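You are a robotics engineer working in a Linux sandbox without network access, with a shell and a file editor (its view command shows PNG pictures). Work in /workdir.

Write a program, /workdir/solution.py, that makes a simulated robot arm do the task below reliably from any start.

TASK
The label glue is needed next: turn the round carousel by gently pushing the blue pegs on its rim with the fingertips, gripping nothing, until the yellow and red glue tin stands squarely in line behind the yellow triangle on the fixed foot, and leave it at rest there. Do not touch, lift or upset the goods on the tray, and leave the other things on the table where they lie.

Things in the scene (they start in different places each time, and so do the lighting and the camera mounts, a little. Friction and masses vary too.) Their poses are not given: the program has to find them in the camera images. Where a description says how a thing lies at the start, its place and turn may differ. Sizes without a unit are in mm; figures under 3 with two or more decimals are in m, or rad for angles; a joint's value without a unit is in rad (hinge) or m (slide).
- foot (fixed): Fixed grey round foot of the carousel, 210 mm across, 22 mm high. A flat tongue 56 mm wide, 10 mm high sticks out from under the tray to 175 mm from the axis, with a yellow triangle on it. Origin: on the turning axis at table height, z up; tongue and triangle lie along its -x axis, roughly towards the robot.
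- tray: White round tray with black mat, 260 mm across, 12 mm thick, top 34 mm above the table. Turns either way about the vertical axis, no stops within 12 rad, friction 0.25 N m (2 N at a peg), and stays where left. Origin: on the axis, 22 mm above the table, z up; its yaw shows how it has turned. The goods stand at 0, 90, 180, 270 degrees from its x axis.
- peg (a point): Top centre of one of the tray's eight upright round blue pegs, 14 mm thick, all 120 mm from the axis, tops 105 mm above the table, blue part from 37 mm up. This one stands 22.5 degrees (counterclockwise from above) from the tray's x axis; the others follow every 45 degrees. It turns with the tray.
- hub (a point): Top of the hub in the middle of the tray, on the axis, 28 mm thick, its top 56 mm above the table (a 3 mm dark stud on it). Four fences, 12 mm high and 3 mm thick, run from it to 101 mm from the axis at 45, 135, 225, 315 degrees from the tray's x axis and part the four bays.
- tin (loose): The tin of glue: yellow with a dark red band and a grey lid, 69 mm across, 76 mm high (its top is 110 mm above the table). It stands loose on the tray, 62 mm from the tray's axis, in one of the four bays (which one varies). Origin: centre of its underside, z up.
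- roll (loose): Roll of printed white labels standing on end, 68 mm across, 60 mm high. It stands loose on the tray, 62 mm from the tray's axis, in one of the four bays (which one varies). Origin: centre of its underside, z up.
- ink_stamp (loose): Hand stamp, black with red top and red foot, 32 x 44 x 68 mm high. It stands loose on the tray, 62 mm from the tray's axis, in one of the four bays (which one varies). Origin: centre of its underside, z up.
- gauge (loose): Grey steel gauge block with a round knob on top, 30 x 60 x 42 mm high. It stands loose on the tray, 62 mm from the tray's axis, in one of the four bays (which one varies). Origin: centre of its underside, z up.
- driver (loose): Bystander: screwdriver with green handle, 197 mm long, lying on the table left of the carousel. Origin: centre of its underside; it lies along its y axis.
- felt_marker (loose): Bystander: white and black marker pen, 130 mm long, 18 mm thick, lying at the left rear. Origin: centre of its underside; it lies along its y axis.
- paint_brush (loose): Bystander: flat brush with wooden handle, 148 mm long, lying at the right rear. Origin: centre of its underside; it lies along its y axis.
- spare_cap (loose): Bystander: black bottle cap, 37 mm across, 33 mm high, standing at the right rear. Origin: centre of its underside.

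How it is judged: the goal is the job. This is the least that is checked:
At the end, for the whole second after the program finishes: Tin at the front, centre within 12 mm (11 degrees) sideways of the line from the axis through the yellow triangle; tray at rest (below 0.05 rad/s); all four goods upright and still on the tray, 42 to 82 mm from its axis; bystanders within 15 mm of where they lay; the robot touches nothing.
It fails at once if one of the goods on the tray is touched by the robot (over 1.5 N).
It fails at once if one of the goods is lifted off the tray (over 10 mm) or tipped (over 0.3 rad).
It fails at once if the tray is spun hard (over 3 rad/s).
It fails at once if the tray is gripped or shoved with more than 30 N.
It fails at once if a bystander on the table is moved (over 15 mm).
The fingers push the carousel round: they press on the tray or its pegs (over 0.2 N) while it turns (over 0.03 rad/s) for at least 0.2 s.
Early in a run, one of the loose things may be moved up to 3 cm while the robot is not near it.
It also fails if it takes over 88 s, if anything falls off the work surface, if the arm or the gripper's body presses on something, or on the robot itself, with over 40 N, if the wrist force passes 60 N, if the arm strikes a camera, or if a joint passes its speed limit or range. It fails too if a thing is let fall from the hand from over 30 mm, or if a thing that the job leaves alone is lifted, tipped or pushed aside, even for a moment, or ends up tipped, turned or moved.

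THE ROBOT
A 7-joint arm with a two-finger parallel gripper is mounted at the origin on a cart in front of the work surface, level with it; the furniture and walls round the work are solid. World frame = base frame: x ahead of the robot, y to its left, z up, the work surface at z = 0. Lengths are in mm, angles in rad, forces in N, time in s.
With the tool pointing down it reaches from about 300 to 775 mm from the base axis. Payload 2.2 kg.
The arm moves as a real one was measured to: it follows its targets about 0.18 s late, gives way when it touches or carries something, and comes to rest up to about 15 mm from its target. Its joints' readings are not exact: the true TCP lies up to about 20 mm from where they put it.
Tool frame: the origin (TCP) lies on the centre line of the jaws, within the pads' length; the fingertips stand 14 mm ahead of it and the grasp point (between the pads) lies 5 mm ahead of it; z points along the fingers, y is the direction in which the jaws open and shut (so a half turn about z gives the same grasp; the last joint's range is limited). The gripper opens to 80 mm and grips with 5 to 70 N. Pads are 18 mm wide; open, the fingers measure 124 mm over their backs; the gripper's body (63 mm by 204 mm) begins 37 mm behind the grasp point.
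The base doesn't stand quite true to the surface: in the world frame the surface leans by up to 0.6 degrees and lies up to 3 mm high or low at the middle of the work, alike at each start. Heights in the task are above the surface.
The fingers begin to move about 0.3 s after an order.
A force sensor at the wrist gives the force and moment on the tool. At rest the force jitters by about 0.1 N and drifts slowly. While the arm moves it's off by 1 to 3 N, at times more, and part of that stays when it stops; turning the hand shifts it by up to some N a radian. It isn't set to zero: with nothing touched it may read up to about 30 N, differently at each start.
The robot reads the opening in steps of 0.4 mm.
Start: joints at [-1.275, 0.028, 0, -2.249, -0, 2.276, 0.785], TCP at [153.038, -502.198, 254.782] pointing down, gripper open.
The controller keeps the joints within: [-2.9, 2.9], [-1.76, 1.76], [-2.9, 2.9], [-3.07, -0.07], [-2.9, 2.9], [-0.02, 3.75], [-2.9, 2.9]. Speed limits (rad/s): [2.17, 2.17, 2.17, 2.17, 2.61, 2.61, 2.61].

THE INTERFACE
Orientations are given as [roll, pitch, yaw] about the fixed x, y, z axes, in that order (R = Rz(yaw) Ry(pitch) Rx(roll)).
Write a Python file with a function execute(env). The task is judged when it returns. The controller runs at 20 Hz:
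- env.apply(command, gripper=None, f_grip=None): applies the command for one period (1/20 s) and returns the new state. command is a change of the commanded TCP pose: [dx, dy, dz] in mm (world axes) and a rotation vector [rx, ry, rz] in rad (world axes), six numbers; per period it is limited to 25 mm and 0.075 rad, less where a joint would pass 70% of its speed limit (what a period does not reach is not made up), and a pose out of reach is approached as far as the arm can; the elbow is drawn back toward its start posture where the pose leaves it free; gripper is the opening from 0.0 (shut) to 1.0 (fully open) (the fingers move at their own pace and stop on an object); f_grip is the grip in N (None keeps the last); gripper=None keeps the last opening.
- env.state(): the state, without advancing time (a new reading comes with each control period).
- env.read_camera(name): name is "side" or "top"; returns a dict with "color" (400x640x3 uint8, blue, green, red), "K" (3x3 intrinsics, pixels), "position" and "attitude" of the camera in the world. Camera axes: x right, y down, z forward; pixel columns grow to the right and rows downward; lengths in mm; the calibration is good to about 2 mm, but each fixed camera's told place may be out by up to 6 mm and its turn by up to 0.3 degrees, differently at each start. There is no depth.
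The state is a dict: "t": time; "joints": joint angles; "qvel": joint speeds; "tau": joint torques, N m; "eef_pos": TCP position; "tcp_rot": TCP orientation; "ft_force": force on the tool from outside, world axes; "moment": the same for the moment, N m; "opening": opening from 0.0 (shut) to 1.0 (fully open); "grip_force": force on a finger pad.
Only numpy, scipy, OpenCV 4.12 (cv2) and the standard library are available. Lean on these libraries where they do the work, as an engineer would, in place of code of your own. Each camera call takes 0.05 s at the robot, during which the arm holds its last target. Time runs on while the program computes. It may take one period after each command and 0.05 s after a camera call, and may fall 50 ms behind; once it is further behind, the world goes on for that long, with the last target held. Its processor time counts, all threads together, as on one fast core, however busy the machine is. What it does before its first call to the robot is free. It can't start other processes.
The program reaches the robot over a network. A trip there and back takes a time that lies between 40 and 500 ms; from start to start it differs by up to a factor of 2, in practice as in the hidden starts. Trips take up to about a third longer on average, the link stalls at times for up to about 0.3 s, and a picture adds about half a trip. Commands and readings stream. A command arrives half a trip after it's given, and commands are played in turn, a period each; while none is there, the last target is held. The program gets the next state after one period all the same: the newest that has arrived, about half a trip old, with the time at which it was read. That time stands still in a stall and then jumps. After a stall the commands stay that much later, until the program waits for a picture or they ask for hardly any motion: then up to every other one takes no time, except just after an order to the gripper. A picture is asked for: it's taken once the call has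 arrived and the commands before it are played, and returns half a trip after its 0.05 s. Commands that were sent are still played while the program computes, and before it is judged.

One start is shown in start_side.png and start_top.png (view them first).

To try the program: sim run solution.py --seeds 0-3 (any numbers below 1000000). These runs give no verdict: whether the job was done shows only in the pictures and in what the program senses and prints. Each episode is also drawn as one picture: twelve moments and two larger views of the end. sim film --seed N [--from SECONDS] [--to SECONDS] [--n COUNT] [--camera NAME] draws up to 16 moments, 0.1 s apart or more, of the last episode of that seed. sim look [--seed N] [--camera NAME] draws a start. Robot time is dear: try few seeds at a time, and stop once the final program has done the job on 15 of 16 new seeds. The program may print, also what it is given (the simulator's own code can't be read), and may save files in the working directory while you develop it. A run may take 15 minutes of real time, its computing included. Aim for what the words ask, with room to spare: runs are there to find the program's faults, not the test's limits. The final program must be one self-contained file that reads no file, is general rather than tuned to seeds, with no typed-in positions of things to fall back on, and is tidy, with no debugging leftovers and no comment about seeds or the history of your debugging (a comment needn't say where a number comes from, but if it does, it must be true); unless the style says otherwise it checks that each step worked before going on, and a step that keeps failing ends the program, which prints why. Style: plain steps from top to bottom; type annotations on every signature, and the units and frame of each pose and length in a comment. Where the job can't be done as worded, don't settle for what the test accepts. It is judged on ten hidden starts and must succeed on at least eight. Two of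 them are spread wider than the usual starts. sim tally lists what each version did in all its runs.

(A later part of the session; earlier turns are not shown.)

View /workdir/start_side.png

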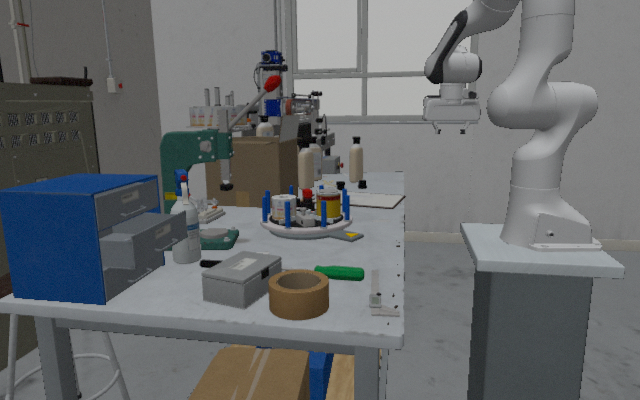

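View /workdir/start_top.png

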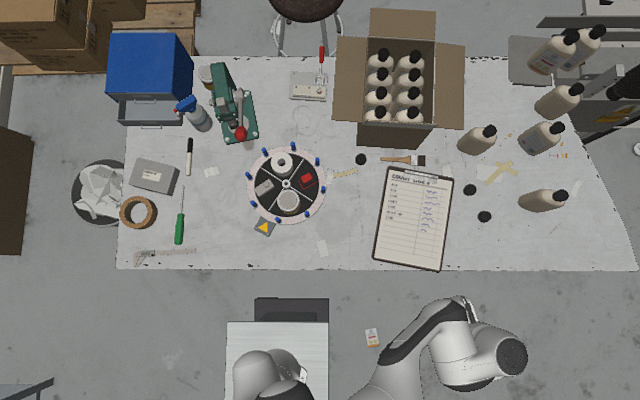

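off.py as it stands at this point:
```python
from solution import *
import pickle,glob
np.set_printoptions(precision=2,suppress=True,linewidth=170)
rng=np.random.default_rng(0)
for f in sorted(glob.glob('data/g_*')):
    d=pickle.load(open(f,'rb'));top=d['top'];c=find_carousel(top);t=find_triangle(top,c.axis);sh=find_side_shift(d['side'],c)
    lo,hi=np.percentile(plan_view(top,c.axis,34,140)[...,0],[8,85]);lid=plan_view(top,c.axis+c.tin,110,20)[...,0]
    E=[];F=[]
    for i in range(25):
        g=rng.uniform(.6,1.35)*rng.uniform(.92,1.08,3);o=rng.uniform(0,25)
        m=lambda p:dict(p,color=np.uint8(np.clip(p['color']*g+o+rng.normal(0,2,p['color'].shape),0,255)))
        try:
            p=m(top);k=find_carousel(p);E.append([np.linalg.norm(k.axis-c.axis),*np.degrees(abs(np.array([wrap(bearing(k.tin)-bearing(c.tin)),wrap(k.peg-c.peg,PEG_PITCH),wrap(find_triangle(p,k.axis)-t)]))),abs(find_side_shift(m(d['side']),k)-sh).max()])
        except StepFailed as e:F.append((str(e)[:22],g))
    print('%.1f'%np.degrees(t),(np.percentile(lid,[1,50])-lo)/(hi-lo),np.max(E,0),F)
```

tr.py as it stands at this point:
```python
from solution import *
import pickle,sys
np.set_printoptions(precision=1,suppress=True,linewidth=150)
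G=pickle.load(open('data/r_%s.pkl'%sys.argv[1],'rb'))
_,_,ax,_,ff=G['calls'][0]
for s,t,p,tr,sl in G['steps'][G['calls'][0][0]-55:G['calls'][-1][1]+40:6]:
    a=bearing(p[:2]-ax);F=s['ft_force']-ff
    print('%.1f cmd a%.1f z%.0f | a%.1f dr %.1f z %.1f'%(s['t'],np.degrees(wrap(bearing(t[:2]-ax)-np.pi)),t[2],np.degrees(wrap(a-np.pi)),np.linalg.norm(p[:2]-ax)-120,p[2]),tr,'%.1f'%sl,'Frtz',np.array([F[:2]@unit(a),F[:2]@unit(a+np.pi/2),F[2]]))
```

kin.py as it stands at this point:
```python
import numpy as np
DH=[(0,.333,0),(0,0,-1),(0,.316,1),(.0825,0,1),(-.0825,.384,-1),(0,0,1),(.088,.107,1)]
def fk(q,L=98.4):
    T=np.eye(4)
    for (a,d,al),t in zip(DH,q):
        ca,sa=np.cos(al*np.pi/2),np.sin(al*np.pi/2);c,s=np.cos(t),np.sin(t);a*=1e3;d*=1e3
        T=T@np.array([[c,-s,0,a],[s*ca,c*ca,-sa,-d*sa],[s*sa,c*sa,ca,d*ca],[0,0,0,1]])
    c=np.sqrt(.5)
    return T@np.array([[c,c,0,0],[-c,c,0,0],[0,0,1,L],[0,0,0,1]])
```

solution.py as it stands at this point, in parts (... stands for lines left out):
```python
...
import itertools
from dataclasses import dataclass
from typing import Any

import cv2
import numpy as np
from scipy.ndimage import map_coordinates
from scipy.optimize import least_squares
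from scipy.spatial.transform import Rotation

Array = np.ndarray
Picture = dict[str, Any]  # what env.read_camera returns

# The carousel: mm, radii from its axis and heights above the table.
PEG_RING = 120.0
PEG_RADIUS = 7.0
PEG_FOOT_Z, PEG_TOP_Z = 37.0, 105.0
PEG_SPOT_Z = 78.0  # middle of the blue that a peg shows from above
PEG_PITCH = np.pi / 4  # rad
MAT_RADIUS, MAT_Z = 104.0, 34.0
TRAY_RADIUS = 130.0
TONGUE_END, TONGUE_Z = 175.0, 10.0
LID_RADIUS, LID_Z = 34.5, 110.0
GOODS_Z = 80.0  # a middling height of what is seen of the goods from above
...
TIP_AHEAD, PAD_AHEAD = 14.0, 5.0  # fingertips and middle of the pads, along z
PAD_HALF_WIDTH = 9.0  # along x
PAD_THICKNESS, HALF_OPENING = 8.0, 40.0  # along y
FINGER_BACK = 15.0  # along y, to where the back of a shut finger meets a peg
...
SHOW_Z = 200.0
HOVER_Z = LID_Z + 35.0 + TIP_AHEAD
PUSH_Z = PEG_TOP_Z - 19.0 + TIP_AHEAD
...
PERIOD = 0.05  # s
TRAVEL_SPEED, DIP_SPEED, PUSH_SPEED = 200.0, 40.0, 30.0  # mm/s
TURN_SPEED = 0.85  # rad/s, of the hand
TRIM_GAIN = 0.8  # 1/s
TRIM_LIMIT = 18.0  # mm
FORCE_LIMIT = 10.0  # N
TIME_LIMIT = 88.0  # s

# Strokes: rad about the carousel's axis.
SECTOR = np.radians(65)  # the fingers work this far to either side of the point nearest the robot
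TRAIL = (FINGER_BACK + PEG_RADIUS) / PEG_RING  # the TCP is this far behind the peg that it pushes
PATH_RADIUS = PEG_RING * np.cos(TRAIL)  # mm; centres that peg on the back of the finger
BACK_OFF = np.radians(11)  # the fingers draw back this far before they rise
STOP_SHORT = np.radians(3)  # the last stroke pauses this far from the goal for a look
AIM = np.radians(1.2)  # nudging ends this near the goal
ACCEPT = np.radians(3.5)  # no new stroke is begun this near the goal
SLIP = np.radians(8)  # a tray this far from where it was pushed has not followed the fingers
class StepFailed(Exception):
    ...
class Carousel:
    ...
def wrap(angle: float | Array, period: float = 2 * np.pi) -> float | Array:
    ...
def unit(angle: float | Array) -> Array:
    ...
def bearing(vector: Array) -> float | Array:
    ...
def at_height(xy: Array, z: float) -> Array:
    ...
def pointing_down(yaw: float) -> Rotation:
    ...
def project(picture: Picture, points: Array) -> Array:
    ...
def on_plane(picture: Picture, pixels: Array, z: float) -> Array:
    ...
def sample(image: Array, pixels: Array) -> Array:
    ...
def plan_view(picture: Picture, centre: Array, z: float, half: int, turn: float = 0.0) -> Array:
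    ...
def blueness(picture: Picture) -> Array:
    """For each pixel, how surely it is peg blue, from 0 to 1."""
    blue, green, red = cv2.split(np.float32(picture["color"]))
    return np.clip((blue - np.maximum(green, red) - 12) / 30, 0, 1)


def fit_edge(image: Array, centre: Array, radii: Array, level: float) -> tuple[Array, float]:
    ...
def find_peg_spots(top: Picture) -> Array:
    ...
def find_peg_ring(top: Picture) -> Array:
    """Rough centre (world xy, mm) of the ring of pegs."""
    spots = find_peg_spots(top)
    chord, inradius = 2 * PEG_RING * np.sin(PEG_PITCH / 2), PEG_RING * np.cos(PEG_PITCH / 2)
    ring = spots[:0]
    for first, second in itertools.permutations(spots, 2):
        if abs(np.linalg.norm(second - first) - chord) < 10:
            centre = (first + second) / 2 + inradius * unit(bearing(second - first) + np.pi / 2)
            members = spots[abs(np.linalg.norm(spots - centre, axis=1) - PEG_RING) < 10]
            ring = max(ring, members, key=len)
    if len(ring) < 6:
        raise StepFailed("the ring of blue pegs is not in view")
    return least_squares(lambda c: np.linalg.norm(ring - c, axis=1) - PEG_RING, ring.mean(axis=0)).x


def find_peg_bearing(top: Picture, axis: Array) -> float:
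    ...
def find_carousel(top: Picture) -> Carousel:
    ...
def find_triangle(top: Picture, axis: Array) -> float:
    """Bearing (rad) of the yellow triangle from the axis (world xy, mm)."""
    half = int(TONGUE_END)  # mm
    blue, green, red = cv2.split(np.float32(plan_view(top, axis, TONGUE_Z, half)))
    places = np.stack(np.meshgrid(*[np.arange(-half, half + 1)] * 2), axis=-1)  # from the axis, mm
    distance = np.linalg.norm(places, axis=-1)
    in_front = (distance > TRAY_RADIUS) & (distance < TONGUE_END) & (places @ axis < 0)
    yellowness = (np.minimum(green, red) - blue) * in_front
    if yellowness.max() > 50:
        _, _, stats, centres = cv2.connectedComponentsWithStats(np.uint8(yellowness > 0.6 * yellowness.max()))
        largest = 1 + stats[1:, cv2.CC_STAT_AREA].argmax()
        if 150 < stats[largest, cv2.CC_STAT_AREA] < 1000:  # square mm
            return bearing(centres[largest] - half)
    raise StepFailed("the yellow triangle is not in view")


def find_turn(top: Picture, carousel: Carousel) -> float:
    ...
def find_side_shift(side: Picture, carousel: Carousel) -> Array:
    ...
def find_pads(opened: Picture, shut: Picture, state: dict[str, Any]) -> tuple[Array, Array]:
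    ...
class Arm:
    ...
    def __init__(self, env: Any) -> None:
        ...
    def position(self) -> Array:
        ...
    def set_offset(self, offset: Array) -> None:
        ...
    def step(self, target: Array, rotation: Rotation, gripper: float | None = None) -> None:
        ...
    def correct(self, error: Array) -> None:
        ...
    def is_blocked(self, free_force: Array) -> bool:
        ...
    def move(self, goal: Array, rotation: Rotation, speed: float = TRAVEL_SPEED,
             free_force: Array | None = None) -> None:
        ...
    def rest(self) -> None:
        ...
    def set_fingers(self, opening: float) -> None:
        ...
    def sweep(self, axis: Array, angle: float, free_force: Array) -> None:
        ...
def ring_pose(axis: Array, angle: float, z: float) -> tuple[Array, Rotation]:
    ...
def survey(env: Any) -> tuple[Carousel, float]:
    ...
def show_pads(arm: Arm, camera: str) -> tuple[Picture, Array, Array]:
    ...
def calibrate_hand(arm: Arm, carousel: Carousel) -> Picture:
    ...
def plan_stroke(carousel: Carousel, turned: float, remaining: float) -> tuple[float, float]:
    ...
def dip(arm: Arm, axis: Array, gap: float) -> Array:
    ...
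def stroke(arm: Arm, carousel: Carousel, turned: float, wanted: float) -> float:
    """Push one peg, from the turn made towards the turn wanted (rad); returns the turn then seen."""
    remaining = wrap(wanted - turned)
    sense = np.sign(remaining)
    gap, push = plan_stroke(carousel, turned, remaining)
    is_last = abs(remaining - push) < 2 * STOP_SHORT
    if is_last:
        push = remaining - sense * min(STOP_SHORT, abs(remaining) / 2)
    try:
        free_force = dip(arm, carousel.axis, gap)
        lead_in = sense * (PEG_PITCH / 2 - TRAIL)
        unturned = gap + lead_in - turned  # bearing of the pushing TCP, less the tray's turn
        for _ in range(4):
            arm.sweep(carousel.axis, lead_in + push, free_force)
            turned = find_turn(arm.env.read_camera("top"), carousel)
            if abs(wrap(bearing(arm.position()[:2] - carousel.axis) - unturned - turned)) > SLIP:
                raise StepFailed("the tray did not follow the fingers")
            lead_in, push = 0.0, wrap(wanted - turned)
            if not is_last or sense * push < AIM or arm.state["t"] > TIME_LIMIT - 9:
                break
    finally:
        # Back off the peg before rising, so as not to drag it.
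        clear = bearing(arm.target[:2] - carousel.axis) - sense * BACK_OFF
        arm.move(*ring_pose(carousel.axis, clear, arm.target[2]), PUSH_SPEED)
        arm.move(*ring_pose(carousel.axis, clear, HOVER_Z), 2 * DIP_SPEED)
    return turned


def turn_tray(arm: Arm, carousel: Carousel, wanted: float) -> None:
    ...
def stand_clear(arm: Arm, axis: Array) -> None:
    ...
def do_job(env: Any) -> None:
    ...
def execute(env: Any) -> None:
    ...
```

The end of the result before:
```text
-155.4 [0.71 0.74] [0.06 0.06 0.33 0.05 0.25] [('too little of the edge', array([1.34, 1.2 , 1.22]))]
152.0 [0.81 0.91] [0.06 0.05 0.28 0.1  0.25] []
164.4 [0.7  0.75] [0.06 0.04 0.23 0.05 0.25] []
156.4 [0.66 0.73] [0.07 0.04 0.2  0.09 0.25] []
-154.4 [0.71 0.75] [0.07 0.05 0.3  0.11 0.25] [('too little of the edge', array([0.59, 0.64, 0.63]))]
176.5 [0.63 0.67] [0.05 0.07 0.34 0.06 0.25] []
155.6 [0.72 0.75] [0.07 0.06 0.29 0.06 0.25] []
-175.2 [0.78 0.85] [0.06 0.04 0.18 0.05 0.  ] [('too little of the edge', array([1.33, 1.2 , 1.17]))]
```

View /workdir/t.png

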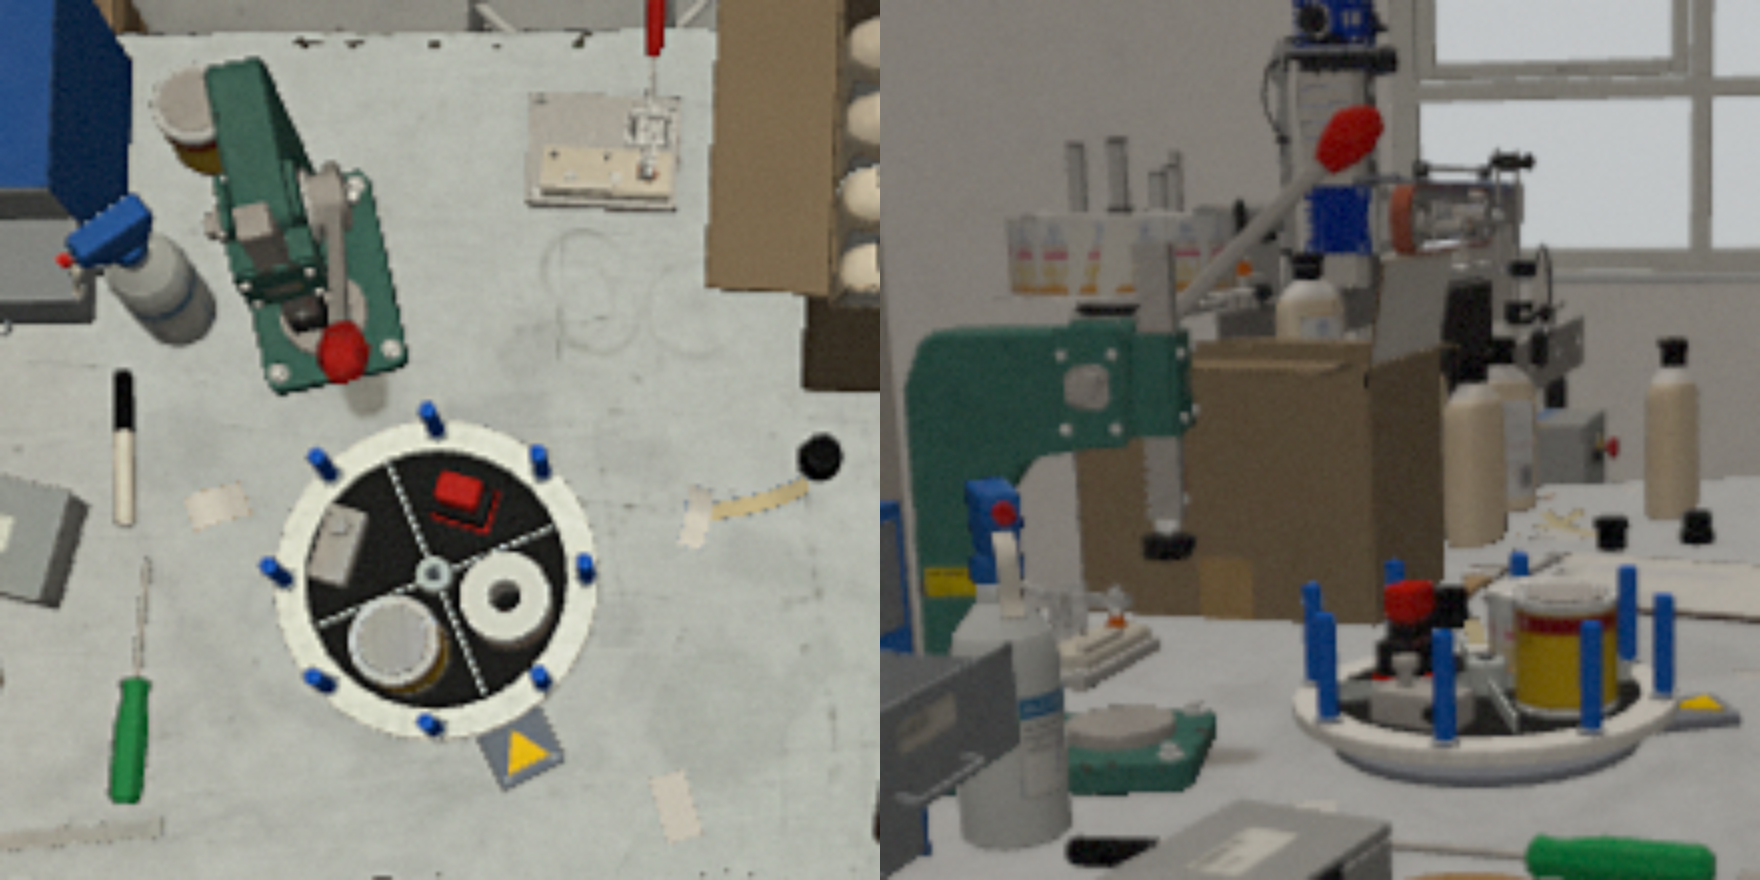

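```bash
cd /workdir; python3 - <<'E'
from solution import *
import solution,pickle,glob
d=pickle.load(open('/workdir/data/g_0447.820.pkl','rb'))
for a,b in(((342,351),(1350,138)),((308,315),(1168,545)),((110,230),(995,510))):
    print(least_squares(lambda p:np.r_[project(d['top'],p)-(np.array(a)/4+[150,40]),project(d['side'],p)-((np.array(b)-[880,0])/4+[150,50])],[600,0,200]).x)
rng=np.random.default_rng(1)
fe=solution.fit_edge
def g_(*a):
    try:return fe(*a)
    except StepFailed: print('edge',a[1],a[2].mean(),a[3]);raise
solution.fit_edge=g_
for f in sorted(glob.glob('data/g_*')):
    top=pickle.load(open(f,'rb'))['top'];c=find_carousel(top)
    for i in range(70):
        g=rng.uniform(.6,1.35)*rng.uniform(.92,1.08,3);o=rng.uniform(0,25)
        p=dict(top,color=np.uint8(np.clip(top['color']*g+o+rng.normal(0,2,top['color'].shape),0,255)))
        try: find_carousel(p)
        except StepFailed as e: print(f,e,g,len(find_peg_spots(p)))
E
```

```text
[638.293343    66.25967533 397.31461546]
[743.61425507 136.81281207 147.83850562]
[791.65319897 270.79825832 194.61165389]
edge [140 140] 104.125 182.0
data/g_0424.495.pkl too little of the edge of the mat or of the lid is in view [1.11003091 0.9884533  0.98880708] 143
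edge [140 140] 104.125 116.5
data/g_0450.486.pkl too little of the edge of the mat or of the lid is in view [1.27993538 1.16180185 1.09539027] 39
edge [140 140] 104.125 223.5
data/g_0457.434.pkl too little of the edge of the mat or of the lid is in view [1.40401837 1.20481097 1.23429161] 93
```

```bash
cd /workdir; cat > ed.py <<'E'
s=open('solution.py').read()
def r(a,b):
    global s
    assert s.count(a)==1,a
    s=s.replace(a,b)
r("SECTOR = np.radians(65)  # the fingers work this far to either side of the point nearest the robot","SECTOR = np.radians(55)  # to either side of the front; keeps the wrist off what stands behind")
r("< 2 * STOP_SHORT","< STOP_SHORT")
r('''is peg blue, from 0 to 1."""
    blue, green, red = cv2.split(np.float32(picture["color"]))
''','''is peg blue, from 0 to 1, allowing for the tint of the light."""
    tint = np.median(picture["color"][::8, ::8], axis=(0, 1))
    blue, green, red = cv2.split(np.float32(picture["color"] * (tint.mean() / tint)))
''')
r('''            members = spots[abs(np.linalg.norm(spots - centre, axis=1) - PEG_RING) < 10]
            ring = max(ring, members, key=len)
''','''            pegs = centre + PEG_RING * unit(bearing(first - centre) + PEG_PITCH * np.arange(8))
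            misses = cdist(pegs, spots)
            ring = max(ring, spots[misses.argmin(axis=1)][misses.min(axis=1) < 18], key=len)
''')
r("from scipy.spatial.transform","from scipy.spatial.distance import cdist\nfrom scipy.spatial.transform")
r('''        _, _, stats, centres = cv2.connectedComponentsWithStats(np.uint8(yellowness > 0.6 * yellowness.max()))
''','''        yellow = np.uint8(yellowness > 0.6 * yellowness.max())
        _, _, stats, centres = cv2.connectedComponentsWithStats(yellow)
''')
open('solution.py','w').write(s)
E
python3 ed.py; python3 off.py; cat solution.py hook.py > dev.py; sim run dev.py --seeds 2-7
```

```text
-155.4 [0.71 0.74] [0.14 0.06 0.28 0.06 0.25] []
152.0 [0.81 0.91] [0.07 0.05 0.1  0.11 0.  ] []
164.4 [0.7  0.75] [0.06 0.04 0.18 0.06 0.25] []
156.4 [0.66 0.73] [0.07 0.03 0.21 0.08 0.25] []
-154.4 [0.71 0.75] [0.12 0.04 0.27 0.06 0.25] [('the ring of blue pegs ', array([1.24, 1.39, 1.31]))]
176.5 [0.63 0.67] [0.08 0.09 0.17 0.08 0.25] []
155.6 [0.72 0.75] [0.06 0.06 0.23 0.06 0.25] []
-175.1 [0.78 0.85] [0.05 0.03 0.21 0.07 0.  ] []
seed 2: ran (30.62 s)
  peaks (forces smoothed over 0.04 s; joint_speed as a share of its limit): {'wrist_N': 3.56, 'joint_speed': 0.66}
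  printed:
      0.0 find_carousel (array([526.3,  25.9]), 'tin 95.2 r 62.1')
      0.0 find_triangle 156.4
      6.3 find_pads [0.2 5.8]
      6.3 find_side_shift [-0.2  1.8]
      10.3 find_pads [-2.2  1.8]
      10.3 calibrate_hand [-1.8  8.5 -9. ]
      10.3 find_carousel (array([526.3,  25.9]), 'tin 95.3 r 62.1')
      10.8 plan_stroke [-43.5  61.1  61.1]
      22.2 sweep 70.1 dr -3.2..3.6 dz -3.3..5.5 F 4.5 lag 4.6
      22.2 find_turn 54.4
      24.3 sweep 6.8 dr 3.7..4.1 dz 3.1..4.7 F 3.8 lag 4.1
      24.3 find_turn 61.4
      28.7 find_carousel (array([526.4,  25.9]), 'tin 156.6 r 62.8')
      28.7 find_triangle 156.4
    Done: the tin stands 0.2 degrees from the line.
    key 441.79
seed 3: ran (52.19 s, 0.16 s of it while the program computed)
  peaks (forces smoothed over 0.04 s; joint_speed as a share of its limit): {'wrist_N': 3.78, 'joint_speed': 0.68}
  printed:
      0.0 find_carousel (array([513.3, -69.7]), 'tin 35.2 r 62.7')
      0.0 find_triangle -175.1
      6.2 find_pads [2.2 0.8]
      6.2 find_side_shift [ 0.2 -2. ]
      10.1 find_pads [-0.5  3. ]
      10.1 calibrate_hand [-6.1  2.4 -7. ]
      10.1 find_carousel (array([513.3, -69.6]), 'tin 35.2 r 62.7')
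      10.6 plan_stroke [ -0.6  43.6 149.7]
      20.3 sweep 55.6 dr -2.5..2.7 dz -1.2..0.6 F 4.2 lag 2.1
      20.3 find_turn 42.5
      22.2 plan_stroke [-48.   91.  107.1]
      35.0 sweep 103.0 dr -6.1..2.7 dz -5.4..5.9 F 4.6 lag 5.8
      35.0 find_turn 128.5
      37.0 plan_stroke [-52.   21.2  21.2]
      44.8 sweep 30.2 dr -6.5..-1.4 dz -6.5..1.5 F 3.0 lag 7.0
      44.8 find_turn 142.7
      46.6 sweep 7.0 dr -6.6..-6.0 dz -2.4..-0.5 F 3.7 lag 6.8
      46.6 find_turn 149.2
      50.3 find_carousel (array([513.3, -69.7]), 'tin -175.0 r 63.4')
      50.3 find_triangle -175.2
    Done: the tin stands 0.1 degrees from the line.
    key 457.43
seed 4: ran (66.93 s, 0.06 s of it while the program computed)
  peaks (forces smoothed over 0.04 s; joint_speed as a share of its limit): {'wrist_N': 3.56, 'joint_speed': 0.66}
  printed:
      0.0 find_carousel (array([587.1, -33. ]), 'tin -81.7 r 60.5')
      0.0 find_triangle 155.6
      6.3 find_pads [0.2 4. ]
      6.3 find_side_shift [-2.5  0.2]
      10.0 find_pads [-3.8  4.5]
      10.0 calibrate_hand [-9.3 12.  -8.1]
      10.0 find_carousel (array([587.1, -33. ]), 'tin -81.7 r 60.5')
      10.4 plan_stroke [ -33.7   -9.3 -122.7]
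      18.2 sweep -21.3 dr -1.0..1.5 dz -0.4..1.1 F 4.6 lag 4.8
      18.2 find_turn -3.2
      20.1 plan_stroke [  53.   -96.  -119.5]
      33.3 sweep -108.0 dr -8.2..4.7 dz -7.4..4.2 F 6.0 lag 7.8
      33.3 find_turn -90.5
      35.2 plan_stroke [-34.2  -8.8 -32.2]
      41.1 sweep -20.8 dr -2.5..3.2 dz 0.1..6.2 F 4.1 lag 7.2
      41.1 find_turn -91.1
      43.1 plan_stroke [-34.8  -8.2 -31.7]
      48.7 sweep -20.2 dr -2.8..2.8 dz -0.0..6.2 F 2.6 lag 6.8
      48.7 find_turn -91.5
      50.6 plan_stroke [ 54.8 -31.3 -31.3]
      59.1 sweep -40.3 dr -7.9..0.1 dz -7.5..1.6 F 4.0 lag 6.6
      59.1 find_turn -113.9
      61.0 sweep -8.9 dr -5.4..-4.7 dz -0.5..-0.1 F 3.4 lag 6.9
      61.0 find_turn -122.0
      65.1 find_carousel (array([587.1, -33. ]), 'tin 157.8 r 60.3')
      65.1 find_triangle 155.6
    Done: the tin stands 2.3 degrees from the line.
    key 450.49
seed 5: ran (51.08 s, 0.06 s of it while the program computed)
  peaks (forces smoothed over 0.04 s; joint_speed as a share of its limit): {'wrist_N': 3.92, 'joint_speed': 0.69}
  printed:
      0.0 find_carousel (array([541.7, -92.9]), 'tin -3.3 r 61.8')
      0.0 find_triangle -155.4
      6.0 find_pads [1.8 3.5]
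      6.0 find_side_shift [-0.2  0.2]
      9.6 find_pads [-2.5  2.8]
      9.6 calibrate_hand [-6.   8.1 -8.1]
      9.6 find_carousel (array([541.7, -93. ]), 'tin -3.3 r 61.8')
      9.9 plan_stroke [  51.5  -94.5 -152.1]
      22.4 sweep -106.5 dr -7.9..4.2 dz -7.3..4.3 F 5.4 lag 7.7
      22.4 find_turn -86.5
      24.3 plan_stroke [-34.9  -8.1 -65.6]
      29.6 sweep -20.1 dr -1.9..2.6 dz 0.3..6.3 F 3.7 lag 7.1
      29.6 find_turn -87.5
      31.5 plan_stroke [ 54.  -64.6 -64.6]
      42.4 sweep -73.6 dr -7.6..-1.2 dz -7.7..1.6 F 3.9 lag 6.7
      42.4 find_turn -142.2
      44.2 sweep -9.9 dr -2.6..2.7 dz 1.3..2.0 F 3.1 lag 8.4
      44.2 find_turn -150.0
      45.7 sweep -2.1 dr 2.6..2.9 dz 2.0..2.5 F 2.5 lag 9.1
      45.7 find_turn -151.4
      49.3 find_carousel (array([541.7, -93.1]), 'tin -153.4 r 63.1')
      49.3 find_triangle -155.4
    Done: the tin stands 1.9 degrees from the line.
    key 424.49
seed 6: ran (52.1 s, 0.06 s of it while the program computed)
  peaks (forces smoothed over 0.04 s; joint_speed as a share of its limit): {'wrist_N': 5.37, 'joint_speed': 0.69}
  printed:
      0.0 find_carousel (array([541.4, -95.1]), 'tin -32.0 r 61.6')
      0.0 find_triangle 176.5
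      6.0 find_pads [3.  2.2]
      6.0 find_side_shift [ 0.5 -0.8]
      9.7 find_pads [-2.2  3.2]
      9.7 calibrate_hand [-7.7  7.  -7.3]
      9.7 find_carousel (array([541.3, -95.1]), 'tin -32.0 r 61.7')
      10.1 plan_stroke [  24.8  -67.8 -151.5]
      17.9 sweep -79.8 dr -10.5..-1.7 dz -3.1..1.0 F 11.0 lag 10.7
    Turning was broken off: the tray resists a gentle push.
      21.4 find_carousel (array([541.4, -95.1]), 'tin -61.2 r 62.3')
      21.4 find_triangle 176.6
      21.4 plan_stroke [  -5.1  -37.9 -122.3]
      30.0 sweep -49.9 dr -3.7..-1.5 dz 0.3..1.7 F 4.9 lag 2.6
      30.0 find_turn -34.7
      31.9 plan_stroke [ 50.2 -87.6 -87.6]
      44.4 sweep -96.6 dr -7.4..5.3 dz -7.3..4.3 F 3.5 lag 7.0
      44.4 find_turn -110.9
      46.6 sweep -11.4 dr -3.7..1.4 dz 1.5..3.2 F 3.7 lag 6.7
      46.6 find_turn -123.6
      50.3 find_carousel (array([541.4, -95.1]), 'tin 175.7 r 62.7')
      50.3 find_triangle 176.5
    Done: the tin stands 0.9 degrees from the line.
    key 450.30
seed 7: ran (41.02 s)
  peaks (forces smoothed over 0.04 s; joint_speed as a share of its limit): {'wrist_N': 3.44, 'joint_speed': 0.69}
  printed:
      0.0 find_carousel (array([587.8, -85.8]), 'tin 41.8 r 61.8')
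      0.0 find_triangle 164.4
      5.8 find_pads [1.5 3.5]
      5.8 find_side_shift [-1.   0.5]
      9.1 find_pads [-2.5  3.8]
      9.1 calibrate_hand [-8.2  7.8 -7.1]
      9.1 find_carousel (array([587.8, -85.8]), 'tin 41.8 r 61.8')
      9.5 plan_stroke [  4.9  38.1 122.6]
      19.2 sweep 50.1 dr -4.2..4.4 dz -1.3..0.7 F 4.4 lag 2.8
      19.2 find_turn 37.0
      21.3 plan_stroke [-48.1  85.6  85.6]
      33.3 sweep 94.6 dr -6.7..4.6 dz -5.4..5.8 F 5.5 lag 6.2
      33.3 find_turn 114.4
      35.2 sweep 8.1 dr -4.3..0.3 dz 1.3..3.2 F 5.7 lag 6.0
      35.2 find_turn 123.3
      39.4 find_carousel (array([587.9, -85.9]), 'tin 165.3 r 63.8')
      39.4 find_triangle 164.4
    Done: the tin stands 1.0 degrees from the line.
    key 438.29
seed 2 drawn, picture: /workdir/pics/film_18_2.png
seed 3 drawn, picture: /workdir/pics/film_18_3.png
seed 4 drawn, picture: /workdir/pics/film_18_4.png
seed 5 drawn, picture: /workdir/pics/film_18_5.png
seed 6 drawn, picture: /workdir/pics/film_18_6.png
seed 7 drawn, picture: /workdir/pics/film_18_7.png
6 run
```

```bash
cd /workdir; cat > tr.py <<'E'
from solution import *
import pickle,sys
np.set_printoptions(precision=1,suppress=True,linewidth=150)
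G=pickle.load(open('data/r_%s.pkl'%sys.argv[1],'rb'))
for c in sys.argv[2:]:
  i,j,ax,_,ff=G['calls'][int(c)];print('--')
  for s,t,p,tr,sl in G['steps'][i-50:j+35:7]:
    a=bearing(p[:2]-ax);F=s['ft_force']-ff;dr=np.linalg.norm(p[:2]-ax)-PATH_RADIUS
    print('%.1f cmd a%.1f z%.0f | a%.1f dr %.1f z %.1f | raw dr %.1f dz %.1f'%(s['t'],np.degrees(wrap(bearing(t[:2]-ax)-bearing(-ax))),t[2],np.degrees(wrap(a-bearing(-ax))),dr,p[2],dr-tr[:2]@unit(a),p[2]-t[2]-tr[2]),tr,'Frtz',np.array([F[:2]@unit(a),F[:2]@unit(a+np.pi/2),F[2]]))
E
python3 tr.py 450.30 0 2; python3 tr.py 438.29 1
cat > fit.py <<'E'
from solution import *
from kin import fk
import pickle
np.set_printoptions(precision=1,suppress=True,linewidth=150)
def jac(q):
    T=fk(q);return np.array([np.r_[(U:=fk(q+1e-5*e))[:3,3]-T[:3,3]]/1e-5 for e in np.eye(7)]).T
for k in('450.30','438.29','424.49','457.43'):
    G=pickle.load(open('data/r_%s.pkl'%k,'rb'));A=[];b=[]
    Q=np.array([s[0]['joints'] for s in G['steps']]);sg=np.zeros(7);S=[]
    for d in np.diff(Q,axis=0,prepend=Q[:1]): sg=np.clip(sg+d/.0007,-1,1);S.append(sg)
    for i,j,ax,_,_ in G['calls']:
        for n in range(i,j,3):
            s,t,p,_,_=G['steps'][n];tr=G['steps'][n-8][3];u=np.r_[unit(bearing(p[:2]-ax)),0];J=jac(Q[n])*S[n]
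            A+=[u@J,J[2]];b+=[np.linalg.norm(p[:2]-ax)-PATH_RADIUS-tr@u,p[2]-t[2]-tr[2]]
    x=np.linalg.lstsq(A,b,rcond=1e-4)[0];print(x*1e3,np.std(b),np.std(A@x-b))
E
python3 fit.py
```

```text
--
12.0 cmd a24.8 z159 | a22.6 dr 7.1 z 162.1 | raw dr 7.1 dz 3.1 [0. 0. 0.] Frtz [ 0.4  0.6 -0.1]
12.4 cmd a24.8 z159 | a26.0 dr 6.9 z 159.8 | raw dr 6.9 dz 0.8 [0. 0. 0.] Frtz [-0.2  0.4  0.1]
12.7 cmd a24.8 z153 | a26.0 dr 6.6 z 159.9 | raw dr 13.5 dz 7.9 [ 5.9  4.2 -0.8] Frtz [ 0.5 -0.  -0.4]
13.1 cmd a24.8 z135 | a25.4 dr 1.5 z 155.9 | raw dr 8.3 dz 21.3 [ 5.9  4.2 -0.8] Frtz [-0.8  0.3 -1.3]
13.4 cmd a24.8 z115 | a25.3 dr 0.3 z 138.8 | raw dr 7.1 dz 24.3 [ 5.9  4.2 -0.8] Frtz [ 0.5 -0.2 -0.8]
13.8 cmd a24.8 z102 | a25.2 dr -0.1 z 118.9 | raw dr 6.8 dz 18.1 [ 5.9  4.2 -0.8] Frtz [-0.5 -0.1  0.4]
14.1 cmd a24.8 z100 | a25.1 dr 0.4 z 104.0 | raw dr 7.2 dz 4.8 [ 5.9  4.2 -0.8] Frtz [ 0.1 -0.4 -0.5]
14.5 cmd a24.8 z100 | a25.1 dr 0.4 z 100.8 | raw dr 7.2 dz 1.6 [ 5.9  4.2 -0.8] Frtz [-0.4 -0.4 -0.4]
14.8 cmd a22.8 z100 | a25.1 dr 0.2 z 100.9 | raw dr 7.1 dz 2.0 [ 6.   4.2 -1.1] Frtz [-0.2 -0.2 -0.3]
15.2 cmd a18.0 z100 | a24.4 dr -0.7 z 100.9 | raw dr 6.2 dz 2.2 [ 6.   4.2 -1.3] Frtz [-0.4 -0.3 -0.4]
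15.5 cmd a13.0 z100 | a21.8 dr -3.7 z 100.9 | raw dr 2.6 dz 2.5 [ 5.5  4.1 -1.6] Frtz [-0.3  0.2 -0.1]
15.9 cmd a7.9 z100 | a16.5 dr -7.6 z 100.4 | raw dr -3.2 dz 2.2 [ 4.   3.8 -1.8] Frtz [-0.8  0.4 -0.9]
16.2 cmd a2.9 z100 | a11.6 dr -7.7 z 98.4 | raw dr -5.8 dz 0.1 [ 1.8  3.6 -1.7] Frtz [1.6 1.8 3.7]
16.6 cmd a-2.1 z100 | a7.6 dr -8.1 z 97.7 | raw dr -8.6 dz -1.2 [-0.4  3.6 -1.2] Frtz [-1.   1.   0.9]
16.9 cmd a-7.2 z100 | a1.8 dr -8.5 z 97.0 | raw dr -11.7 dz -2.6 [-2.7  3.8 -0.4] Frtz [-1.2  0.2  2.5]
17.3 cmd a-12.2 z100 | a-3.6 dr -8.1 z 97.0 | raw dr -13.3 dz -3.2 [-4.4  4.1  0.2] Frtz [-1.6  0.8  1.3]
17.6 cmd a-17.2 z100 | a-6.4 dr -7.6 z 97.1 | raw dr -15.2 dz -3.9 [-6.5  4.7  1. ] Frtz [-2.4  1.8  0.1]
18.0 cmd a-20.4 z100 | a-11.6 dr -5.2 z 96.9 | raw dr -14.4 dz -4.7 [-7.9  5.1  1.6] Frtz [-3.8  4.  -0.1]
18.3 cmd a-14.3 z100 | a-16.5 dr -2.5 z 97.4 | raw dr -11.8 dz -4.2 [-7.9  5.1  1.6] Frtz [-2.3  1.1  0.3]
18.7 cmd a-9.8 z100 | a-17.1 dr -1.7 z 97.4 | raw dr -11.1 dz -4.2 [-7.9  5.1  1.6] Frtz [-1.5 -0.6  0.2]
19.0 cmd a-9.8 z127 | a-12.3 dr 1.4 z 95.1 | raw dr -7.8 dz -33.1 [-7.9  5.1  1.6] Frtz [ 0.1 -1.2 -0.4]
19.4 cmd a-9.8 z158 | a-10.5 dr -0.6 z 102.5 | raw dr -9.8 dz -57.3 [-7.9  5.1  1.6] Frtz [-0.6 -1.  -1. ]
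--
34.1 cmd a50.2 z159 | a48.7 dr -4.2 z 154.2 | raw dr 0.9 dz -1.9 [ 3.4  3.8 -2.9] Frtz [0.4 0.2 0.4]
34.4 cmd a50.2 z159 | a50.6 dr 0.3 z 155.1 | raw dr 5.3 dz -1.0 [ 3.4  3.8 -2.9] Frtz [0. 0. 0.]
34.8 cmd a50.2 z151 | a50.4 dr -0.2 z 155.1 | raw dr 5.1 dz 3.2 [3.2 4.5 1. ] Frtz [ 0.5 -0.2 -0.1]
35.1 cmd a50.2 z132 | a50.5 dr -0.9 z 155.4 | raw dr 4.4 dz 21.9 [3.2 4.5 1. ] Frtz [ 0.5 -0.3  0.1]
35.5 cmd a50.2 z113 | a49.6 dr -0.0 z 143.0 | raw dr 5.3 dz 29.2 [3.2 4.5 1. ] Frtz [0.4 0.2 0.3]
35.8 cmd a50.2 z101 | a49.7 dr -0.1 z 121.8 | raw dr 5.2 dz 20.0 [3.2 4.5 1. ] Frtz [ 0.5 -0.1 -0.6]
36.2 cmd a50.2 z100 | a49.5 dr 0.0 z 106.5 | raw dr 5.3 dz 5.5 [3.2 4.5 1. ] Frtz [0.5 0.  0.1]
36.5 cmd a50.2 z100 | a49.4 dr 0.1 z 102.8 | raw dr 5.4 dz 1.8 [3.2 4.5 1. ] Frtz [ 0.7  0.1 -0.1]
36.9 cmd a48.2 z100 | a49.4 dr 0.0 z 102.8 | raw dr 5.3 dz 2.6 [3.2 4.6 0.2] Frtz [ 0.5  0.3 -0.2]
37.2 cmd a43.4 z100 | a49.5 dr -0.1 z 102.9 | raw dr 5.3 dz 3.5 [ 3.2  4.6 -0.6] Frtz [ 0.6  0.1 -0.2]
37.6 cmd a38.3 z100 | a48.7 dr -0.5 z 101.9 | raw dr 4.7 dz 3.3 [ 3.1  4.5 -1.4] Frtz [ 0.1 -0.3 -0.1]
37.9 cmd a33.3 z100 | a44.4 dr -2.3 z 97.0 | raw dr 2.6 dz -1.7 [ 2.9  4.4 -1.3] Frtz [ 0.2 -0.5 -0.6]
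38.3 cmd a28.2 z100 | a39.4 dr -5.0 z 92.9 | raw dr -1.3 dz -7.2 [2.1 3.8 0.1] Frtz [-0.   0.5 -0.3]
38.6 cmd a23.2 z100 | a36.2 dr -4.7 z 93.7 | raw dr -2.5 dz -8.2 [0.9 3.2 2. ] Frtz [ 1.2  2.2 -0.2]
39.0 cmd a18.1 z100 | a30.5 dr -5.3 z 95.5 | raw dr -4.7 dz -8.0 [-0.4  2.6  3.5] Frtz [ 0.8  1.9 -1. ]
39.3 cmd a13.1 z100 | a25.3 dr -5.2 z 97.0 | raw dr -6.4 dz -7.6 [-1.8  2.2  4.6] Frtz [-0.   2.2 -1.8]
39.7 cmd a8.1 z100 | a19.8 dr -5.1 z 97.6 | raw dr -8.0 dz -7.8 [-3.2  1.8  5.4] Frtz [-0.4  1.9 -2. ]
40.0 cmd a3.0 z100 | a14.6 dr -4.7 z 98.7 | raw dr -9.1 dz -7.3 [-4.6  1.7  5.9] Frtz [-1.2  2.4 -1.2]
40.4 cmd a-2.0 z100 | a9.4 dr -4.1 z 99.4 | raw dr -10.0 dz -6.8 [-5.8  1.6  6.2] Frtz [-0.7  2.  -1.8]
40.7 cmd a-7.1 z100 | a4.4 dr -3.6 z 100.0 | raw dr -10.6 dz -6.3 [-6.9  1.7  6.3] Frtz [-0.9  2.3 -0.8]
41.1 cmd a-12.1 z100 | a-0.6 dr -3.2 z 100.3 | raw dr -11.1 dz -5.9 [-7.7  1.8  6.3] Frtz [-1.1  1.5 -1.4]
41.4 cmd a-17.2 z100 | a-5.4 dr -2.8 z 100.6 | raw dr -11.6 dz -5.6 [-8.6  2.   6.2] Frtz [-1.4  1.4  0.6]
41.8 cmd a-22.2 z100 | a-10.3 dr -1.4 z 101.0 | raw dr -10.8 dz -4.9 [-9.2  2.2  6. ] Frtz [-1.9  1.   1.5]
42.1 cmd a-27.3 z100 | a-14.8 dr 1.0 z 101.2 | raw dr -8.3 dz -4.5 [-9.3  2.2  5.6] Frtz [-1.3  1.9  1. ]
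42.5 cmd a-32.3 z100 | a-19.1 dr 4.1 z 101.3 | raw dr -4.4 dz -4.0 [-8.7  1.9  5.3] Frtz [-1.4  1.7  0.3]
42.8 cmd a-37.3 z100 | a-23.5 dr 6.3 z 102.7 | raw dr -0.6 dz -2.1 [-7.5  1.2  4.8] Frtz [-1.4  0.9 -1.5]
43.2 cmd a-42.4 z100 | a-28.0 dr 7.3 z 104.1 | raw dr 2.6 dz 0.3 [-5.9  0.   3.8] Frtz [ 0.3  1.  -0.9]
43.5 cmd a-45.9 z100 | a-33.2 dr 7.1 z 104.3 | raw dr 4.8 dz 1.6 [-4.4 -1.3  2.6] Frtz [1.8 1.1 0.1]
43.9 cmd a-46.3 z100 | a-37.8 dr 5.9 z 104.1 | raw dr 4.7 dz 1.9 [-3.7 -1.9  2.1] Frtz [3.2 0.3 1.3]
44.2 cmd a-46.3 z100 | a-39.2 dr 3.6 z 103.2 | raw dr 2.5 dz 1.1 [-3.7 -1.9  2.1] Frtz [2.3 0.1 1.4]
45.1 cmd a-47.1 z100 | a-39.3 dr 3.4 z 103.2 | raw dr 2.9 dz 1.5 [-3.4 -2.3  1.6] Frtz [2.4 0.4 1.2]
45.4 cmd a-51.3 z100 | a-39.7 dr 2.8 z 103.0 | raw dr 3.2 dz 2.2 [-2.8 -3.   0.7] Frtz [2.3 0.5 1. ]
45.8 cmd a-56.1 z100 | a-43.4 dr 1.5 z 102.7 | raw dr 2.8 dz 2.7 [-2.4 -3.4 -0. ] Frtz [2.7 0.4 1.6]
46.1 cmd a-57.7 z100 | a-48.5 dr -0.1 z 102.3 | raw dr 1.8 dz 2.9 [-2.3 -3.6 -0.7] Frtz [2.8 0.6 1.4]
46.5 cmd a-57.7 z100 | a-50.9 dr -1.5 z 101.6 | raw dr 0.6 dz 2.3 [-2.3 -3.6 -0.7] Frtz [1.7 0.3 1.7]
--
23.3 cmd a-48.1 z159 | a-49.9 dr -1.4 z 153.7 | raw dr -4.9 dz -4.3 [ 6.1  8.  -1.1] Frtz [ 0.6  0.3 -1.3]
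23.7 cmd a-48.1 z159 | a-50.6 dr 1.2 z 153.7 | raw dr -2.5 dz -4.3 [ 6.1  8.  -1.1] Frtz [-0.4  0.3  0.4]
24.0 cmd a-48.1 z156 | a-50.6 dr 1.0 z 153.7 | raw dr -1.6 dz -6.8 [2.4 4.4 4.3] Frtz [-0.1  0.4 -0.1]
24.4 cmd a-48.1 z141 | a-50.1 dr -0.7 z 154.7 | raw dr -3.2 dz 9.4 [2.4 4.4 4.3] Frtz [0.3 0.5 0.1]
24.7 cmd a-48.1 z121 | a-49.3 dr 0.1 z 147.5 | raw dr -2.3 dz 22.5 [2.4 4.4 4.3] Frtz [-0.2  0.9  0.4]
25.1 cmd a-48.1 z104 | a-49.3 dr -0.1 z 126.2 | raw dr -2.5 dz 17.6 [2.4 4.4 4.3] Frtz [-0.1  1.5  0.2]
25.4 cmd a-48.1 z100 | a-49.1 dr -0.1 z 109.7 | raw dr -2.5 dz 5.5 [2.4 4.4 4.3] Frtz [-0.3  0.4  0.4]
25.8 cmd a-48.1 z100 | a-49.1 dr -0.2 z 105.8 | raw dr -2.6 dz 1.5 [2.4 4.4 4.3] Frtz [0.1 0.6 0.3]
26.1 cmd a-46.1 z100 | a-49.1 dr -0.2 z 105.8 | raw dr -2.7 dz 3.1 [2.4 4.4 2.7] Frtz [-0.   0.7  0.1]
26.5 cmd a-41.3 z100 | a-48.1 dr -1.6 z 104.7 | raw dr -4.2 dz 3.7 [2.3 4.6 1.1] Frtz [ 0.5 -0.3  0.2]
26.8 cmd a-36.3 z100 | a-43.8 dr -3.4 z 99.4 | raw dr -6.3 dz -1.0 [1.9 5.1 0.4] Frtz [ 0.9  0.  -0.1]
27.2 cmd a-31.3 z100 | a-39.3 dr -4.7 z 94.7 | raw dr -8.4 dz -6.4 [1.1 6.  1.1] Frtz [0.2 1.  0. ]
27.5 cmd a-26.3 z100 | a-36.8 dr -3.8 z 95.4 | raw dr -8.4 dz -7.2 [0.3 6.9 2.6] Frtz [ 1.2 -2.2 -0.7]
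27.9 cmd a-21.3 z100 | a-31.4 dr -4.0 z 96.6 | raw dr -9.2 dz -7.1 [-0.5  7.6  3.7] Frtz [ 0.5 -1.7 -0. ]
28.2 cmd a-16.2 z100 | a-26.4 dr -3.8 z 97.9 | raw dr -9.6 dz -6.6 [-1.3  8.3  4.5] Frtz [ 1.2 -2.5 -0.6]
28.6 cmd a-11.2 z100 | a-21.1 dr -3.8 z 98.5 | raw dr -10.1 dz -6.5 [-2.2  8.8  5. ] Frtz [ 0.9 -2.4 -0.6]
28.9 cmd a-6.2 z100 | a-16.0 dr -3.8 z 98.6 | raw dr -10.5 dz -6.8 [-3.2  9.3  5.4] Frtz [-0.2 -2.3 -1.2]
29.3 cmd a-1.2 z100 | a-10.7 dr -3.7 z 98.7 | raw dr -10.8 dz -7.0 [-4.2  9.7  5.8] Frtz [-0.  -2.5 -1.2]
29.6 cmd a3.8 z100 | a-5.7 dr -3.3 z 99.4 | raw dr -10.7 dz -6.7 [-5.1 10.   6.1] Frtz [ 0.2 -2.1 -0. ]
30.0 cmd a8.8 z100 | a-0.4 dr -3.0 z 99.8 | raw dr -10.4 dz -6.4 [-6.  10.2  6.2] Frtz [-0.3 -2.4 -0.5]
30.3 cmd a13.9 z100 | a4.7 dr -2.5 z 100.1 | raw dr -9.9 dz -6.1 [-6.8 10.3  6.2] Frtz [ 0.1 -2.4 -0.6]
30.7 cmd a18.9 z100 | a9.6 dr -1.2 z 100.8 | raw dr -8.3 dz -5.3 [-7.3 10.3  6.1] Frtz [-1.1 -3.2 -0.3]
31.0 cmd a23.9 z100 | a14.1 dr 1.2 z 101.3 | raw dr -5.1 dz -4.5 [-7.4 10.3  5.8] Frtz [-1.1 -2.7  0.4]
31.4 cmd a28.9 z100 | a18.1 dr 3.9 z 101.7 | raw dr -1.0 dz -3.7 [-6.7 10.4  5.4] Frtz [-0.4 -2.8  0.1]
31.7 cmd a33.9 z100 | a22.5 dr 5.9 z 103.3 | raw dr 3.3 dz -1.5 [-5.4 10.7  4.8] Frtz [ 0.7 -2.6 -0.8]
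32.1 cmd a38.9 z100 | a27.0 dr 6.6 z 104.3 | raw dr 6.7 dz 0.6 [-3.7 11.2  3.6] Frtz [ 2.  -3.1  0.3]
32.4 cmd a43.9 z100 | a32.1 dr 6.5 z 104.3 | raw dr 9.4 dz 1.8 [-2.  11.8  2.4] Frtz [ 3.  -2.5  0.7]
32.8 cmd a46.4 z100 | a37.4 dr 5.7 z 104.2 | raw dr 11.5 dz 3.0 [-0.4 12.6  1.2] Frtz [ 4.3 -2.4  1.1]
33.1 cmd a46.5 z100 | a39.9 dr 2.9 z 103.4 | raw dr 9.4 dz 2.3 [-0.2 12.7  1.1] Frtz [ 4.1 -2.5  1.6]
33.8 cmd a46.9 z100 | a40.2 dr 2.3 z 103.2 | raw dr 9.2 dz 2.6 [ 0.1 12.9  0.7] Frtz [ 3.5 -2.3  1.8]
34.1 cmd a50.5 z100 | a40.5 dr 1.9 z 103.1 | raw dr 9.4 dz 3.3 [ 0.6 13.2 -0.2] Frtz [ 4.1 -3.   2. ]
34.5 cmd a54.2 z100 | a43.6 dr -0.1 z 102.5 | raw dr 8.2 dz 3.5 [ 0.8 13.3 -1. ] Frtz [ 4.1 -2.2  1.4]
34.8 cmd a54.6 z100 | a47.7 dr -1.1 z 102.2 | raw dr 8.0 dz 3.5 [ 0.8 13.3 -1.3] Frtz [ 3.7 -2.6  2.1]
35.1 cmd a54.6 z100 | a48.5 dr -2.3 z 101.5 | raw dr 6.9 dz 2.8 [ 0.8 13.3 -1.3] Frtz [ 2.4 -2.   1.1]
[  -6.5   -9.7   -1.3  -10.1 -480.5    0.2    0. ] 4.571224091677201 3.5251085635406754
[10.2 -4.8 -6.9 -1.7 35.3 10.   0. ] 5.806026928665109 3.473869181963117
[  -3.6  -10.8    2.4   -4.  -947.8   21.7    0. ] 4.578042514489035 2.642208870071599
[ 12.   -5.1   1.    0.6 308.8   8.7   0. ] 4.438112989020943 3.19485930704333
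```

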